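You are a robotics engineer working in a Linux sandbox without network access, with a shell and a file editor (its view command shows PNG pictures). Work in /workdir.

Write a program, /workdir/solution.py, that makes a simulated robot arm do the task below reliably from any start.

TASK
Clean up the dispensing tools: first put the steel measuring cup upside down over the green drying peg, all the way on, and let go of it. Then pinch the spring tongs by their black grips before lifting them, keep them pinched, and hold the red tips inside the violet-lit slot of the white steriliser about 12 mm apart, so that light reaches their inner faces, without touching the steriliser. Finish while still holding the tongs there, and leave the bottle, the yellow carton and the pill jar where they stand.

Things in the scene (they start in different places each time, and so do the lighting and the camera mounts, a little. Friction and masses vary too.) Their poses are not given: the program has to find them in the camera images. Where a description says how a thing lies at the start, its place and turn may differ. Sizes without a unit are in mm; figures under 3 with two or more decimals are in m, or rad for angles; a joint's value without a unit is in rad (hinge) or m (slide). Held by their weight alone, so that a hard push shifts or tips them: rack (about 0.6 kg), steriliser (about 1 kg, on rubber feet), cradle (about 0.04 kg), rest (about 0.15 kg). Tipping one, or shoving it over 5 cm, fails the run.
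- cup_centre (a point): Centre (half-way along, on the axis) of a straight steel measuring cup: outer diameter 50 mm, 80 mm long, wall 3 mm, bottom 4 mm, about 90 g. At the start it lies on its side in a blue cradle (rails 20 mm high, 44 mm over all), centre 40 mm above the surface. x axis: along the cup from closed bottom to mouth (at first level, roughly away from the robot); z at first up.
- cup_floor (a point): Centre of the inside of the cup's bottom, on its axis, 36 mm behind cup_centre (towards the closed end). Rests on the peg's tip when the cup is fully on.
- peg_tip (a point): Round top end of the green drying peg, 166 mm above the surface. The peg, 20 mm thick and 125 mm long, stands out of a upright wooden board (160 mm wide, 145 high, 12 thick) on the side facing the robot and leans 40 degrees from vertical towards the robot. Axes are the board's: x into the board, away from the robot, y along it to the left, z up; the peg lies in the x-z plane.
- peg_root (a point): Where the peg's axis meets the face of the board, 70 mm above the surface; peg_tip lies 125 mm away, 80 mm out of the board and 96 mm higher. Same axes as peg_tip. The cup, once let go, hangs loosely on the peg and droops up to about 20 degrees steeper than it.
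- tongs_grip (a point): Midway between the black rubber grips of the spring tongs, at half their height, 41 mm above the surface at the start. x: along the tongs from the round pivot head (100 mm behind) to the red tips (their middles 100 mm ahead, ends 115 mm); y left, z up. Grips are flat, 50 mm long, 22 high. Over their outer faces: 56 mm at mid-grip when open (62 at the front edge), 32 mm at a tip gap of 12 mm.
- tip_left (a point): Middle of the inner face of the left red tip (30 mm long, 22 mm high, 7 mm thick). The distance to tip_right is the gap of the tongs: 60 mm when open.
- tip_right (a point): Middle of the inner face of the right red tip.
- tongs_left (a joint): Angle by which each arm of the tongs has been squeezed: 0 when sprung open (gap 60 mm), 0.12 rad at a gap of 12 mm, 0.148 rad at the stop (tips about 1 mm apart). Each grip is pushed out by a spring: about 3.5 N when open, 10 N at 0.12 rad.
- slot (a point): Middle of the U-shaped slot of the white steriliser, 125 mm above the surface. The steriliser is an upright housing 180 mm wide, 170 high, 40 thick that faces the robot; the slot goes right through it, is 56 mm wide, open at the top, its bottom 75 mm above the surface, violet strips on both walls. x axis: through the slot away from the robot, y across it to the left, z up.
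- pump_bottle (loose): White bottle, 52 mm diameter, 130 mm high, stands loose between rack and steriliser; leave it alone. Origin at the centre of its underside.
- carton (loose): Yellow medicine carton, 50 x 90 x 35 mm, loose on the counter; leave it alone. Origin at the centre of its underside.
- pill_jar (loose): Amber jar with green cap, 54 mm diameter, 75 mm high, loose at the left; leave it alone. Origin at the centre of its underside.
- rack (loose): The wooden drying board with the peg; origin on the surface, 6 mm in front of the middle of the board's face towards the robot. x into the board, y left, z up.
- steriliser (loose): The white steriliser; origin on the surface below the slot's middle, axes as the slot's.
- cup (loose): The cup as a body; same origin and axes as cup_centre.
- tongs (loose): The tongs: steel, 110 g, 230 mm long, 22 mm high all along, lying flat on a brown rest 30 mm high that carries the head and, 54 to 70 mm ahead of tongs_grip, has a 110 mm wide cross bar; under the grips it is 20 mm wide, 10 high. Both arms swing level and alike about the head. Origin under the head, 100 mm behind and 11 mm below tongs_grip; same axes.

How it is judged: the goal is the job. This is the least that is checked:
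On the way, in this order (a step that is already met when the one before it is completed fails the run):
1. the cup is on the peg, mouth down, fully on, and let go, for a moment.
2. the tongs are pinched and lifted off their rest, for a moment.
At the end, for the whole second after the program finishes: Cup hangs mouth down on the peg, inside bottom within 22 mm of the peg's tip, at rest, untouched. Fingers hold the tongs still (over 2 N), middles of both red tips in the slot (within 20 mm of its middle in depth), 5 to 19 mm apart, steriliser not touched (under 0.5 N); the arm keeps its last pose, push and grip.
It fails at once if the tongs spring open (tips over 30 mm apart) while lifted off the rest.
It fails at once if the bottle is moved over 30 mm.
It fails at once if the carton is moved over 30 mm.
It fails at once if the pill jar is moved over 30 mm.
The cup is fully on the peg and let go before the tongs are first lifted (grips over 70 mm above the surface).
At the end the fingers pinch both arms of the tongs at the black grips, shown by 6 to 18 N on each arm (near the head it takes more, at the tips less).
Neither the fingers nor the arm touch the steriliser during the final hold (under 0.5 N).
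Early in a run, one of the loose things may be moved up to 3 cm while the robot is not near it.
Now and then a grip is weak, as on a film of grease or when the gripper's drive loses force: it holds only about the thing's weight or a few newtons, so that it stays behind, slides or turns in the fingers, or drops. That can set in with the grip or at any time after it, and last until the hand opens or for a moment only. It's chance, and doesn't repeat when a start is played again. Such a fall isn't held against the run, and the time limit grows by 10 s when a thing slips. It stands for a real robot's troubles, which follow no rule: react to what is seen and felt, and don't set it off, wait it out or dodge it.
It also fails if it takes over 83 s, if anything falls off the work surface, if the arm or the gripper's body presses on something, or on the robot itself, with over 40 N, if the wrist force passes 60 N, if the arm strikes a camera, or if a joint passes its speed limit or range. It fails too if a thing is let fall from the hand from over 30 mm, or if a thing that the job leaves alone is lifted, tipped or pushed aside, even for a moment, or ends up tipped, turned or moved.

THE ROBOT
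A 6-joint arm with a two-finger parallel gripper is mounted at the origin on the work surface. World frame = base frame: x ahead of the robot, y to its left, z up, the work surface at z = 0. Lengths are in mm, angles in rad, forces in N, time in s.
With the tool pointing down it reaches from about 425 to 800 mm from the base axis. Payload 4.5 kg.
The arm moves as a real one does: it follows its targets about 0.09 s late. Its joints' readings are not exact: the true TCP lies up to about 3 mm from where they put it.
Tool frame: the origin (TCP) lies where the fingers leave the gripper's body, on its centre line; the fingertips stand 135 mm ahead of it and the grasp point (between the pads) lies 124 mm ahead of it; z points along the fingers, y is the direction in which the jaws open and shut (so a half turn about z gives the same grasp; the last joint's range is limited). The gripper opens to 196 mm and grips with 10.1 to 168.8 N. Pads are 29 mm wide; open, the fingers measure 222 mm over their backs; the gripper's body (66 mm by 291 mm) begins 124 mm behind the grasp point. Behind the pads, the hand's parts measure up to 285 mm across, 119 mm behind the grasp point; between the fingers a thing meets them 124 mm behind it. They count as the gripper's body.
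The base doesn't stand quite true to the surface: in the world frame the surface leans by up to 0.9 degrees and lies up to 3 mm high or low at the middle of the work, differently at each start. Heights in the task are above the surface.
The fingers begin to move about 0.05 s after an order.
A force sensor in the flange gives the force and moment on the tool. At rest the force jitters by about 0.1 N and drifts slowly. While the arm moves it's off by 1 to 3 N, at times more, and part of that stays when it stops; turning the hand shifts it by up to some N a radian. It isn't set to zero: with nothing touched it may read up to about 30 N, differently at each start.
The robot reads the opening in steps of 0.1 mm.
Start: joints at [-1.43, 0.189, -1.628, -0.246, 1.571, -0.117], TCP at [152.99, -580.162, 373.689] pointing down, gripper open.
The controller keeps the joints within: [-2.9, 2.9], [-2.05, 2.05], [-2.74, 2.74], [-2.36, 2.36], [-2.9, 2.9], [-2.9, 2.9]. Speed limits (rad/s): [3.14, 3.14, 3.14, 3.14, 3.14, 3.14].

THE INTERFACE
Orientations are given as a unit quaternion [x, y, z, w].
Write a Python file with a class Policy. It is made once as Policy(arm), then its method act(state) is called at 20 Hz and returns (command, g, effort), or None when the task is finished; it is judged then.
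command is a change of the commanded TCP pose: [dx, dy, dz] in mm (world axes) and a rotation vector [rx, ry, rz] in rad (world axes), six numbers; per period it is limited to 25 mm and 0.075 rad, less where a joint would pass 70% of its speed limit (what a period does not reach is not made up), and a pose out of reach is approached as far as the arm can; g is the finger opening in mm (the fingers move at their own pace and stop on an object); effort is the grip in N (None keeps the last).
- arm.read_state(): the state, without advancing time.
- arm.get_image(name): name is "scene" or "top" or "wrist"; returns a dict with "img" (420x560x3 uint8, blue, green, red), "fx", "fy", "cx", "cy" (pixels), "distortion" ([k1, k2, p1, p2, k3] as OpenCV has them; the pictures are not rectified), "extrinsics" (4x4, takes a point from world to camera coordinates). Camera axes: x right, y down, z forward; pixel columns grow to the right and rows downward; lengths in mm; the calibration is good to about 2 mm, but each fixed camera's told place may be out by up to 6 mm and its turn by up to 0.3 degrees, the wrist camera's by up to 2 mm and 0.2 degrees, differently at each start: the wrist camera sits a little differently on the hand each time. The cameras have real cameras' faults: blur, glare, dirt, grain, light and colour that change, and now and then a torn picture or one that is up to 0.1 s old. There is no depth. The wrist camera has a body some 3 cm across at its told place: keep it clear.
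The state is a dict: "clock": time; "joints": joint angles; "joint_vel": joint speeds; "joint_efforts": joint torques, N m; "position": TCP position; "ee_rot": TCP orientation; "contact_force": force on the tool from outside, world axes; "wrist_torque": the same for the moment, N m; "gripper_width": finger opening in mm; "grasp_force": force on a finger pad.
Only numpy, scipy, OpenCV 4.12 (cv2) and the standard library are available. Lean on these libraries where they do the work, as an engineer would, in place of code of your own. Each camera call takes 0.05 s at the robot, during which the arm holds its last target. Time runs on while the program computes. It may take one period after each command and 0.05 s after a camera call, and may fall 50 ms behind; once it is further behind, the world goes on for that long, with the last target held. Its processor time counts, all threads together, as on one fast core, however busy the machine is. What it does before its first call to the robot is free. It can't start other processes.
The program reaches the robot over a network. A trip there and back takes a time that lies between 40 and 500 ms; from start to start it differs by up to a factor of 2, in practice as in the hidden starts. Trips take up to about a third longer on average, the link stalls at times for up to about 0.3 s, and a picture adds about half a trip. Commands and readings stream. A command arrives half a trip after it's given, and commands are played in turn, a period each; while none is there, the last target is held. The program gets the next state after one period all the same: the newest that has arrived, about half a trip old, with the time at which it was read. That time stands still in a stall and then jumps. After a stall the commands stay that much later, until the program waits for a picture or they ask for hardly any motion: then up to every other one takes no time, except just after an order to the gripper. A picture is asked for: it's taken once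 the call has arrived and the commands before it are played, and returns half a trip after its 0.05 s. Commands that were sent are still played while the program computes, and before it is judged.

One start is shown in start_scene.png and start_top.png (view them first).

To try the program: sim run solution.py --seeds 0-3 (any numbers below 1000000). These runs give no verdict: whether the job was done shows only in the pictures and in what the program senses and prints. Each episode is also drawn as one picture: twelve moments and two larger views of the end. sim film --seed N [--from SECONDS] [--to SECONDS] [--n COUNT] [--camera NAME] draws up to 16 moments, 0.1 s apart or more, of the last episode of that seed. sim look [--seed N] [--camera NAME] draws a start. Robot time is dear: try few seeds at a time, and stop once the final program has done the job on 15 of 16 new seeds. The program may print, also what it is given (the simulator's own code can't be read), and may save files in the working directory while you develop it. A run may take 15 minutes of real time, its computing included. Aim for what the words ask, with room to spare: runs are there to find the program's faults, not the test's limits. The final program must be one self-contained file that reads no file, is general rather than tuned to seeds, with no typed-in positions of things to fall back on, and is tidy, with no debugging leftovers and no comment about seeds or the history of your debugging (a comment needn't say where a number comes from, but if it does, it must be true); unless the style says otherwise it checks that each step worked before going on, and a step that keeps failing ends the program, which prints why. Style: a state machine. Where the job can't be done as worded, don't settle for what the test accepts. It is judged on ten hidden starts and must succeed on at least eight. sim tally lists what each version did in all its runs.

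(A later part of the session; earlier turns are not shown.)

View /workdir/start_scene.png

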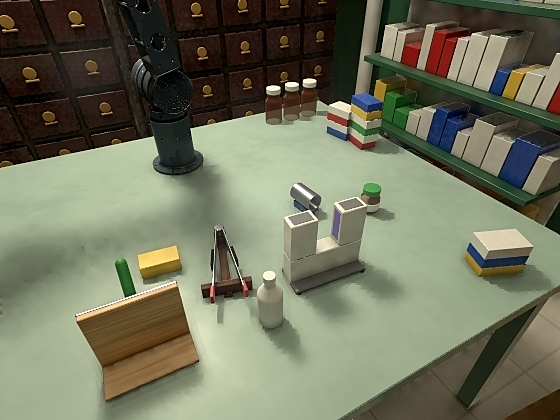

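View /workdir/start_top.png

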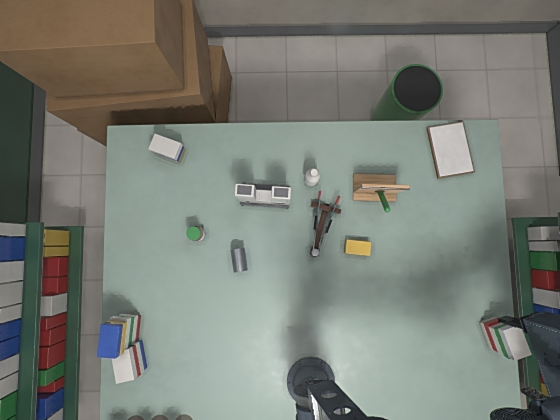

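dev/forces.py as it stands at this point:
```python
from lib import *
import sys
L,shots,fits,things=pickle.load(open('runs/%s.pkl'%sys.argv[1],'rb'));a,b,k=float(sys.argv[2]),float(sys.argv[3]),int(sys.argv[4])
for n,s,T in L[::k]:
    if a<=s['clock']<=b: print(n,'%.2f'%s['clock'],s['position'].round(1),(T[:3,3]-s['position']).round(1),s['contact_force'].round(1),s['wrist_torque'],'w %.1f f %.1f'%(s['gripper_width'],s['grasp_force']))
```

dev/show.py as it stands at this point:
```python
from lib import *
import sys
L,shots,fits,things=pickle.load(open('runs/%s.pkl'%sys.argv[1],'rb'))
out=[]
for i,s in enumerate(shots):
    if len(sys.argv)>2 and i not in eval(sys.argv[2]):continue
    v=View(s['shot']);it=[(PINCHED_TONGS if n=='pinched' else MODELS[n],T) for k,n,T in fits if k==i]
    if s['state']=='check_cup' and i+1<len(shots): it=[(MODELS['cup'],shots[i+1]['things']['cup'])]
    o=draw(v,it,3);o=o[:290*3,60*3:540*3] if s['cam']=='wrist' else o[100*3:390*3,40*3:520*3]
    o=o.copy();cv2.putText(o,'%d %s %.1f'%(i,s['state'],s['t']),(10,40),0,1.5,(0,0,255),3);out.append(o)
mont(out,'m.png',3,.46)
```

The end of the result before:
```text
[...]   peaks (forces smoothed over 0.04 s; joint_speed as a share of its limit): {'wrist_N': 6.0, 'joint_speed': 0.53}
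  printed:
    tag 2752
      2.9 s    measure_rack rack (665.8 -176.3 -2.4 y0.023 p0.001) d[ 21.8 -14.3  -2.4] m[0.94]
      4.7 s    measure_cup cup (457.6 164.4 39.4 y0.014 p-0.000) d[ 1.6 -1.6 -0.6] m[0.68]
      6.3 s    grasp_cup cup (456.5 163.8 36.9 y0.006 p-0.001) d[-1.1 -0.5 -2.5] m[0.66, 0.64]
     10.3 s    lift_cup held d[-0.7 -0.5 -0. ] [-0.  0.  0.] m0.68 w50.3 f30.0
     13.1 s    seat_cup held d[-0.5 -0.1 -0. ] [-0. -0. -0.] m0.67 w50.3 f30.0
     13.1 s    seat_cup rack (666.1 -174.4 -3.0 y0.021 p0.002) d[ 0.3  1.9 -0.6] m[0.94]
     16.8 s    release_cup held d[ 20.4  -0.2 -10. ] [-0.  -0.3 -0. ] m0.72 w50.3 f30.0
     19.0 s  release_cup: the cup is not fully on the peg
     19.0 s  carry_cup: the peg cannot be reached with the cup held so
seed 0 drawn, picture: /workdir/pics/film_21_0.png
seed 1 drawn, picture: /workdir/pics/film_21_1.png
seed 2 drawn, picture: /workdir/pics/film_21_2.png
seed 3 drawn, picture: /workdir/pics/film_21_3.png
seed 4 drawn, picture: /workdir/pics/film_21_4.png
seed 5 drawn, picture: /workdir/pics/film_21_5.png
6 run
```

```bash
cd /workdir/dev; python3 forces.py 469 11.5 15 1; python3 forces.py 2752 13.5 19 2; python3 show.py 2752 "[4,5,6,7,8,9]"; cp m.png m2.png; python3 show.py 469 "[2,3,4,5,6,7]"; cd ..; sim film --seed 2 --from 12.6 --to 15.6 --n 12
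```

View /workdir/dev/m.png

View /workdir/dev/m2.png

```text
lift_cup 11.50 [ 453.  -198.8  184.5] [ 0.1  0.2 22.1] [ -1.6  -2.2 -18.4] [0.34 0.9  0.  ] w 50.3 f 30.0
lift_cup 11.55 [ 453.  -198.8  190.3] [ 0.1  0.2 17.2] [ -1.1  -2.1 -17.4] [ 0.35  0.9  -0.  ] w 50.3 f 30.0
lift_cup 11.61 [ 453.  -198.8  196.7] [ 0.   0.2 11. ] [ -1.5  -1.7 -17.6] [0.35 0.87 0.  ] w 50.3 f 30.0
lift_cup 11.65 [ 453.  -198.8  200.6] [0.  0.2 7.1] [ -1.2  -2.7 -17.2] [0.34 0.87 0.  ] w 50.3 f 30.0
lift_cup 11.70 [ 453.  -198.8  204.3] [-0.   0.2  3.4] [ -1.2  -2.  -16.8] [ 0.34  0.86 -0.  ] w 50.3 f 30.0
lift_cup 11.75 [ 453.  -198.8  206.7] [-0.   0.2  1. ] [ -0.7  -1.9 -16.6] [0.33 0.86 0.01] w 50.3 f 30.0
lift_cup 11.78 [ 453.  -198.9  207.6] [-0.   0.2  0.1] [ -0.8  -2.2 -16.7] [0.33 0.87 0.01] w 50.3 f 30.0
lift_cup 11.86 [ 453.  -198.8  208.2] [ 0.   0.2 -0.5] [ -0.9  -2.2 -17.7] [0.33 0.9  0.  ] w 50.3 f 30.0
lift_cup 11.90 [ 452.9 -198.8  208.2] [ 0.1  0.2 -0.5] [ -1.1  -2.2 -17.8] [0.34 0.91 0.01] w 50.3 f 30.0
carry_cup 11.90 [ 452.9 -198.8  208.2] [ 0.1  0.2 -0.5] [ -1.1  -2.2 -17.8] [0.34 0.91 0.01] w 50.3 f 30.0
carry_cup 12.38 [ 453.  -198.8  208.4] [-0.1  0.1 -0.3] [ -1.   -2.2 -18.1] [0.34 0.91 0.01] w 50.3 f 30.0
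carry_cup 12.43 [ 453.  -198.8  208.4] [-0.7 -0.3  1.7] [ -0.9  -1.9 -18.2] [0.35 0.91 0.01] w 50.3 f 30.0
carry_cup 12.48 [ 453.  -198.8  208.5] [-2.  -1.1  6.1] [ -0.8  -2.2 -18.1] [0.34 0.91 0.01] w 50.3 f 30.0
carry_cup 12.53 [ 453.  -198.8  208.5] [-4.5 -2.4 13.6] [ -1.   -2.3 -18.3] [0.34 0.92 0.01] w 50.3 f 30.0
carry_cup 12.58 [ 453.  -198.8  208.6] [-8.  -3.9 23.4] [ -1.   -2.3 -18.2] [0.34 0.91 0.  ] w 50.3 f 30.0
carry_cup 12.63 [ 452.8 -198.8  209.1] [-12.5  -5.2  34.2] [ -0.8  -2.4 -18.8] [0.38 0.9  0.02] w 50.3 f 30.0
carry_cup 12.68 [ 452.2 -199.   210.9] [-17.2  -5.7  44. ] [ -0.8  -1.8 -19.3] [0.38 0.93 0.02] w 50.3 f 30.0
carry_cup 12.74 [ 450.6 -199.9  215.7] [-21.4  -5.1  50.4] [  0.4  -1.3 -20.4] [0.39 0.89 0.02] w 50.3 f 30.0
carry_cup 12.79 [ 448.2 -201.1  222.7] [-25.4  -3.7  54.4] [  0.3  -1.3 -20.1] [0.37 0.89 0.01] w 50.3 f 30.0
carry_cup 12.84 [ 444.8 -202.5  232.2] [-28.8  -1.6  55.6] [  0.6  -0.5 -19.3] [0.32 0.86 0.01] w 50.3 f 30.0
carry_cup 12.89 [ 440.5 -203.7  243.2] [-31.5   0.9  54.7] [ -0.9  -1.3 -19. ] [ 0.3   0.84 -0.01] w 50.3 f 30.0
carry_cup 12.93 [ 436.3 -204.5  252.8] [-33.7   3.1  53.5] [ -0.6  -2.6 -18.1] [ 0.28  0.83 -0.02] w 50.3 f 30.0
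carry_cup 12.99 [ 429.7 -205.   266.2] [-32.    4.9  46.1] [ -0.2  -3.  -17.4] [ 0.28  0.84 -0.01] w 50.3 f 30.0
carry_cup 13.04 [ 423.4 -204.8  277.3] [-28.8   5.7  38.5] [ -0.9  -2.6 -17.1] [ 0.28  0.85 -0.01] w 50.3 f 30.0
carry_cup 13.08 [ 417.9 -204.2  286.3] [-24.5   5.5  31.1] [ -0.7  -2.3 -17.8] [ 0.28  0.86 -0.01] w 50.3 f 30.0
carry_cup 13.13 [ 411.1 -203.2  296.4] [-18.1   4.5  21.4] [ -1.1  -1.9 -16.7] [ 0.31  0.89 -0.  ] w 50.3 f 30.0
carry_cup 13.18 [ 404.9 -201.8  305. ] [-11.3   3.4  12.7] [ -1.5  -2.9 -17.3] [0.34 0.94 0.  ] w 50.3 f 30.0
carry_cup 13.22 [ 400.5 -200.7  310.7] [-4.8  3.   7.2] [ -2.4  -1.9 -16.1] [0.37 0.98 0.01] w 50.3 f 30.0
carry_cup 13.28 [ 396.3 -199.5  315.9] [4.6 3.7 2.2] [ -2.   -0.9 -16.2] [0.38 0.99 0.02] w 50.3 f 30.0
carry_cup 13.33 [ 394.4 -198.9  318.1] [15.1  6.5  0.4] [ -2.2  -1.9 -16.8] [0.37 0.97 0.02] w 50.6 f 13.4
recover_cup 13.33 [ 394.4 -198.9  318.1] [15.1  6.5  0.4] [ -2.2  -1.9 -16.8] [0.37 0.97 0.02] w 50.6 f 13.4
recover_cup 13.38 [ 393.6 -198.6  318.8] [15.9  6.2 -0.3] [ -2.   -2.5 -17.2] [0.34 0.96 0.01] w 50.8 f 8.7
recover_cup 13.43 [ 393.9 -198.5  318.8] [15.6  6.1 -0.3] [ -3.3  -2.6 -18.5] [ 0.31  1.14 -0.01] w 49.9 f 30.0
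recover_cup 13.48 [ 395.9 -197.8  319. ] [13.6  5.4 -0.5] [ -3.7  -3.  -17.7] [ 0.22  1.15 -0.04] w 49.9 f 30.0
recover_cup 13.54 [ 401.7 -195.8  319.3] [ 7.8  3.4 -0.8] [ -1.4  -1.9 -18.3] [ 0.29  0.84 -0.  ] w 49.9 f 30.0
recover_cup 13.58 [ 406.1 -194.1  319.6] [ 3.4  1.7 -1.1] [  1.8  -2.  -18.3] [0.42 0.48 0.05] w 49.9 f 30.0
recover_cup 13.64 [ 408.7 -193.1  319.8] [ 0.8  0.7 -1.3] [  0.5  -2.1 -17.5] [0.28 0.71 0.02] w 49.9 f 30.0
recover_cup 13.68 [ 409.3 -192.9  319.7] [ 0.2  0.5 -1.2] [ -0.5  -2.1 -17.8] [0.27 0.8  0.02] w 49.9 f 30.0
recover_cup 13.73 [ 409.4 -192.7  319.5] [ 0.1  0.3 -1.1] [ -1.   -2.1 -17.9] [0.26 0.85 0.  ] w 49.9 f 30.0
recover_cup 13.78 [ 409.5 -192.6  319.4] [ 0.1  0.2 -0.9] [ -0.9  -2.3 -18.3] [0.26 0.87 0.01] w 49.9 f 30.0
recover_cup 13.82 [ 409.5 -192.6  319.3] [ 0.1  0.2 -0.9] [ -1.1  -2.7 -18.1] [0.25 0.86 0.01] w 49.9 f 30.0
recover_cup 13.89 [ 409.5 -192.6  319.3] [ 0.1  0.2 -0.8] [ -1.1  -2.5 -18.1] [0.25 0.86 0.01] w 49.9 f 30.0
recover_cup 13.93 [ 409.5 -192.6  319.3] [ 0.   0.2 -0.8] [ -0.8  -2.5 -18.3] [0.24 0.86 0.01] w 49.9 f 30.0
recover_cup 13.97 [ 409.5 -192.6  319.3] [ 0.   0.2 -0.8] [ -1.   -2.4 -18.2] [0.25 0.87 0.  ] w 49.9 f 30.0
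recover_cup 14.03 [ 409.5 -192.6  319.3] [ 0.   0.2 -0.8] [ -0.9  -2.5 -18.5] [0.24 0.86 0.01] w 49.9 f 30.0
recover_cup 14.09 [ 409.5 -192.6  319.3] [-0.   0.2 -0.8] [ -1.   -2.5 -18.1] [0.25 0.86 0.01] w 49.9 f 30.0
recover_cup 14.13 [ 409.5 -192.6  319.3] [-0.   0.2 -0.8] [ -0.9  -2.4 -18.1] [0.24 0.86 0.01] w 49.9 f 30.0
recover_cup 14.19 [ 409.5 -192.6  319.3] [-0.   0.2 -0.8] [ -1.1  -2.1 -18. ] [0.25 0.86 0.01] w 49.9 f 30.0
recover_cup 14.22 [ 409.6 -192.6  319.3] [-0.   0.2 -0.8] [ -1.   -2.4 -18. ] [0.24 0.86 0.01] w 49.9 f 30.0
recover_cup 14.29 [ 409.5 -192.6  319.3] [-0.   0.2 -0.8] [ -1.   -2.5 -18.4] [0.25 0.86 0.01] w 49.9 f 30.0
recover_cup 14.32 [ 409.5 -192.6  319.3] [-0.   0.2 -0.8] [ -1.   -2.  -17.9] [0.25 0.87 0.01] w 49.9 f 30.0
recover_cup 14.38 [ 409.5 -192.6  319.3] [-0.   0.2 -0.8] [ -1.1  -2.2 -18. ] [0.25 0.86 0.  ] w 49.9 f 30.0
recover_cup 14.43 [ 409.5 -192.6  319.3] [-0.   0.2 -0.8] [ -1.1  -2.2 -18.3] [0.25 0.87 0.  ] w 49.9 f 30.0
recover_cup 14.48 [ 409.5 -192.6  319.3] [-0.   0.2 -0.8] [ -1.2  -2.2 -18.1] [0.24 0.85 0.01] w 49.9 f 30.0
recover_cup 14.53 [ 409.5 -192.6  319.3] [-0.   0.2 -0.8] [ -1.1  -2.1 -18.3] [0.24 0.86 0.  ] w 49.9 f 30.0
recover_cup 14.57 [ 409.5 -192.6  319.3] [-0.   0.2 -0.8] [ -0.8  -2.2 -18.2] [0.24 0.86 0.  ] w 49.9 f 30.0
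recover_cup 14.63 [ 409.5 -192.6  319.3] [-0.   0.2 -0.8] [ -1.   -2.3 -17.9] [0.25 0.86 0.  ] w 49.9 f 30.0
recover_cup 14.69 [ 409.5 -192.6  319.3] [-0.   0.2 -0.8] [ -0.9  -2.1 -18.2] [ 0.25  0.86 -0.  ] w 49.9 f 30.0
recover_cup 14.74 [ 409.5 -192.6  319.2] [-0.   0.2 -0.7] [ -1.   -2.1 -17.9] [0.24 0.86 0.  ] w 49.9 f 30.0
recover_cup 14.79 [ 409.5 -192.6  319.2] [-0.   0.2 -0.8] [ -1.1  -2.6 -18.1] [0.25 0.86 0.01] w 49.9 f 30.0
recover_cup 14.84 [ 409.5 -192.6  319.2] [-0.   0.2 -0.8] [ -1.   -2.4 -18.2] [0.25 0.86 0.  ] w 49.9 f 30.0
seat_cup 13.57 [ 602.  -119.1  303.3] [ 1.6  0.  -2.2] [  5.  -14.8  -4. ] [ 0.94 -1.93  0.93] w 50.3 f 30.0
seat_cup 13.68 [ 602.  -119.1  303.3] [ 5.6  0.5 -6.9] [  4.9 -14.8  -3.6] [ 0.93 -1.91  0.92] w 50.3 f 30.0
seat_cup 13.78 [ 602.6 -119.2  302.6] [ 10.    1.2 -11.9] [  4.7 -14.5  -2.9] [ 0.91 -1.86  0.89] w 50.3 f 30.0
seat_cup 13.88 [ 605.5 -119.5  299.1] [  9.9   1.8 -11.7] [  5.6 -14.9  -2.9] [ 0.91 -1.94  1.02] w 50.3 f 30.0
seat_cup 13.98 [ 609.6 -119.1  294.3] [ 6.4  1.4 -7.5] [  5.2 -14.8  -3.1] [ 0.91 -1.86  0.94] w 50.3 f 30.0
seat_cup 14.08 [ 613.6 -118.4  289.3] [ 2.4  0.7 -2.5] [  5.1 -14.7  -4.6] [ 0.97 -1.99  0.97] w 50.3 f 30.0
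seat_cup 14.17 [ 615.3 -118.   287.2] [ 0.7  0.4 -0.4] [  5.1 -14.4  -3.9] [ 0.97 -1.98  0.95] w 50.3 f 30.0
seat_cup 14.29 [ 615.9 -117.8  287. ] [ 0.1  0.2 -0.3] [  5.1 -14.7  -3.4] [ 0.91 -1.9   0.94] w 50.3 f 30.0
seat_cup 14.38 [ 616.  -117.8  287.1] [ 0.8  0.1 -1.3] [  5.1 -14.6  -3.6] [ 0.92 -1.92  0.93] w 50.3 f 30.0
seat_cup 14.47 [ 616.  -117.7  287.1] [ 2.9  0.2 -3.8] [  4.9 -14.8  -3.6] [ 0.93 -1.91  0.93] w 50.3 f 30.0
seat_cup 14.59 [ 616.4 -117.7  286.9] [ 5.3  0.2 -7. ] [  4.7 -14.5  -3.2] [ 0.9  -1.86  0.9 ] w 50.3 f 30.0
seat_cup 14.68 [ 617.7 -117.7  285.5] [ 6.9  0.3 -9. ] [  4.6 -14.9  -2.4] [ 0.89 -1.85  0.93] w 50.3 f 30.0
seat_cup 14.78 [ 619.8 -117.6  282.8] [ 7.6  0.3 -9.7] [  4.6 -14.9  -2.9] [ 0.91 -1.85  0.94] w 50.3 f 30.0
seat_cup 14.89 [ 623.1 -117.5  278.6] [ 7.2  0.2 -8.9] [  4.7 -15.1  -3.2] [ 0.93 -1.89  0.92] w 50.3 f 30.0
seat_cup 14.98 [ 625.7 -117.4  275.4] [ 7.4  0.2 -9.1] [  5.3 -14.4  -3.2] [ 0.92 -1.89  0.94] w 50.3 f 30.0
seat_cup 15.08 [ 628.5 -117.3  272. ] [ 7.4  0.2 -9.2] [  5.2 -13.8  -3.7] [ 0.94 -1.9   0.93] w 50.3 f 30.0
seat_cup 15.18 [ 631.4 -117.2  268.7] [ 7.4  0.2 -9.2] [  4.3 -14.3  -3. ] [ 0.93 -1.88  0.92] w 50.3 f 30.0
seat_cup 15.26 [ 633.5 -117.1  266.1] [  8.1   0.3 -10. ] [  4.3 -14.5  -3.4] [ 0.93 -1.89  0.92] w 50.3 f 30.0
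seat_cup 15.39 [ 637.3 -117.   261.6] [ 7.2  0.2 -8.9] [  5.  -14.8  -4. ] [ 0.93 -1.91  0.93] w 50.3 f 30.0
seat_cup 15.49 [ 639.7 -116.9  258.5] [ 7.7  0.2 -9.2] [  4.6 -14.7  -4.2] [ 0.97 -1.95  0.94] w 50.3 f 30.0
seat_cup 15.59 [ 641.8 -116.9  256.5] [  8.4   0.3 -10.6] [  4.6 -14.8  -3.2] [ 0.9  -1.87  0.91] w 50.3 f 30.0
seat_cup 15.68 [ 644.3 -116.8  253.5] [  8.8   0.3 -11.1] [  4.8 -15.2  -3.6] [ 0.91 -1.89  0.94] w 50.3 f 30.0
seat_cup 15.79 [ 647.3 -116.7  249.6] [  8.6   0.3 -10.7] [  5.  -14.6  -3.6] [ 0.94 -1.9   0.92] w 50.3 f 30.0
seat_cup 15.88 [ 649.9 -116.6  246.5] [  8.8   0.3 -10.9] [  4.8 -14.7  -3.2] [ 0.92 -1.87  0.94] w 50.3 f 30.0
seat_cup 15.98 [ 652.8 -116.6  243.1] [  8.8   0.3 -10.9] [  4.5 -15.1  -3. ] [ 0.92 -1.89  0.94] w 50.3 f 30.0
seat_cup 16.09 [ 655.9 -116.5  239.4] [  8.6   0.3 -10.6] [  5.1 -14.6  -2.7] [ 0.92 -1.87  0.93] w 50.3 f 30.0
seat_cup 16.19 [ 658.7 -116.4  236. ] [  8.6   0.3 -10.7] [  5.  -14.8  -3.8] [ 0.92 -1.9   0.93] w 50.3 f 30.0
seat_cup 16.28 [ 661.3 -116.3  232.8] [  8.8   0.3 -10.9] [  5.1 -14.6  -3.1] [ 0.92 -1.89  0.92] w 50.3 f 30.0
seat_cup 16.38 [ 664.  -116.2  229.7] [  8.2   0.3 -10.2] [  4.9 -14.6  -3.4] [ 0.91 -1.91  0.93] w 50.3 f 30.0
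seat_cup 16.48 [ 666.8 -116.1  226.3] [ 6.1  0.2 -7.7] [  5.5 -15.   -3.2] [ 0.92 -1.9   0.95] w 50.3 f 30.0
seat_cup 16.59 [ 670.  -116.   222.4] [ 3.   0.1 -3.9] [  5.3 -14.2  -4.1] [ 0.94 -1.92  0.92] w 50.3 f 30.0
seat_cup 16.68 [ 671.9 -116.   220. ] [ 1.1  0.  -1.5] [  5.3 -14.8  -3.4] [ 0.95 -1.93  0.93] w 50.3 f 30.0
seat_cup 16.77 [ 672.8 -115.9  218.9] [ 0.3  0.  -0.4] [  4.7 -14.9  -3.5] [ 0.93 -1.91  0.98] w 50.3 f 30.0
release_cup 16.82 [ 672.9 -115.9  218.8] [ 0.1  0.  -0.3] [  4.7 -15.   -3.1] [ 0.92 -1.88  0.96] w 50.3 f 30.0
release_cup 17.23 [ 673.1 -115.9  218.9] [-0.7 -0.1  0.1] [  4.5 -15.1  -2.9] [ 0.91 -1.85  0.95] w 50.3 f 30.0
release_cup 17.32 [ 673.  -115.9  218.9] [-4.3 -0.9  2.6] [  4.7 -14.8  -2.9] [ 0.91 -1.86  0.95] w 50.3 f 30.0
release_cup 17.43 [ 673.  -115.9  218.8] [-10.7  -2.3   7.3] [  5.2 -15.   -2.9] [ 0.91 -1.91  1.  ] w 50.3 f 30.0
release_cup 17.52 [ 670.8 -115.8  219.5] [-15.8  -3.9  11.6] [  5.9 -14.7  -3.8] [ 0.99 -2.04  0.97] w 50.3 f 30.0
release_cup 17.61 [ 666.7 -116.4  222.4] [-18.8  -4.8  13.8] [  5.2 -14.3  -4.4] [ 0.99 -2.01  0.92] w 50.3 f 30.0
release_cup 17.72 [ 659.6 -118.1  228. ] [-18.8  -4.6  13.2] [  5.8 -14.9  -4.1] [ 0.91 -1.94  0.96] w 50.3 f 30.0
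release_cup 17.82 [ 651.8 -119.8  233.7] [-18.3  -4.4  12.5] [  4.5 -14.7  -4.2] [ 0.92 -1.95  0.94] w 50.3 f 30.0
release_cup 17.93 [ 644.1 -121.4  239.2] [-17.7  -4.3  12.1] [  5.3 -15.5  -3.8] [ 0.93 -1.94  0.92] w 50.3 f 30.0
release_cup 18.03 [ 636.8 -123.   244.3] [-17.7  -4.2  12. ] [  5.4 -14.   -2.5] [ 0.92 -1.92  0.94] w 50.3 f 30.0
release_cup 18.13 [ 629.6 -124.7  249.4] [-17.6  -4.   11.9] [  5.2 -14.7  -3.5] [ 0.93 -1.91  0.93] w 50.3 f 30.0
release_cup 18.23 [ 622.4 -126.4  254.6] [-17.6  -3.9  11.8] [  5.9 -14.1  -3.2] [ 0.98 -2.09  0.99] w 50.3 f 30.0
release_cup 18.32 [ 615.8 -127.9  259.3] [-18.2  -3.9  12.2] [  4.7 -14.2  -3.6] [ 0.92 -1.92  0.93] w 50.3 f 30.0
release_cup 18.43 [ 607.9 -129.6  264.6] [-17.4  -3.7  11.9] [  5.9 -14.6  -3.5] [ 0.93 -1.94  0.93] w 50.3 f 30.0
release_cup 18.52 [ 601.3 -131.1  269.2] [-17.3  -3.6  11.8] [  6.2 -15.2  -4.3] [ 0.92 -1.95  0.94] w 50.3 f 30.0
release_cup 18.62 [ 594.1 -132.6  274.3] [-13.7  -2.9   9.2] [  4.4 -14.4  -3.6] [ 0.91 -1.92  0.94] w 50.3 f 30.0
release_cup 18.73 [ 587.2 -134.   279.2] [-7.5 -1.5  4.8] [  4.9 -15.   -3.3] [ 0.9  -1.88  0.91] w 50.3 f 30.0
release_cup 18.81 [ 582.8 -135.   282.5] [-3.1 -0.6  1.6] [  4.9 -14.7  -2.9] [ 0.87 -1.83  0.91] w 50.3 f 30.0
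release_cup 18.91 [ 580.3 -135.5  284.3] [-0.6 -0.1 -0.2] [  4.7 -14.5  -2.8] [ 0.89 -1.85  0.9 ] w 50.3 f 30.0
carry_cup 18.97 [ 579.8 -135.6  284.5] [-0.1  0.  -0.4] [  5.1 -14.4  -3.3] [ 0.91 -1.89  0.92] w 50.3 f 30.0
picture: /workdir/pics/part_0_2.png
```

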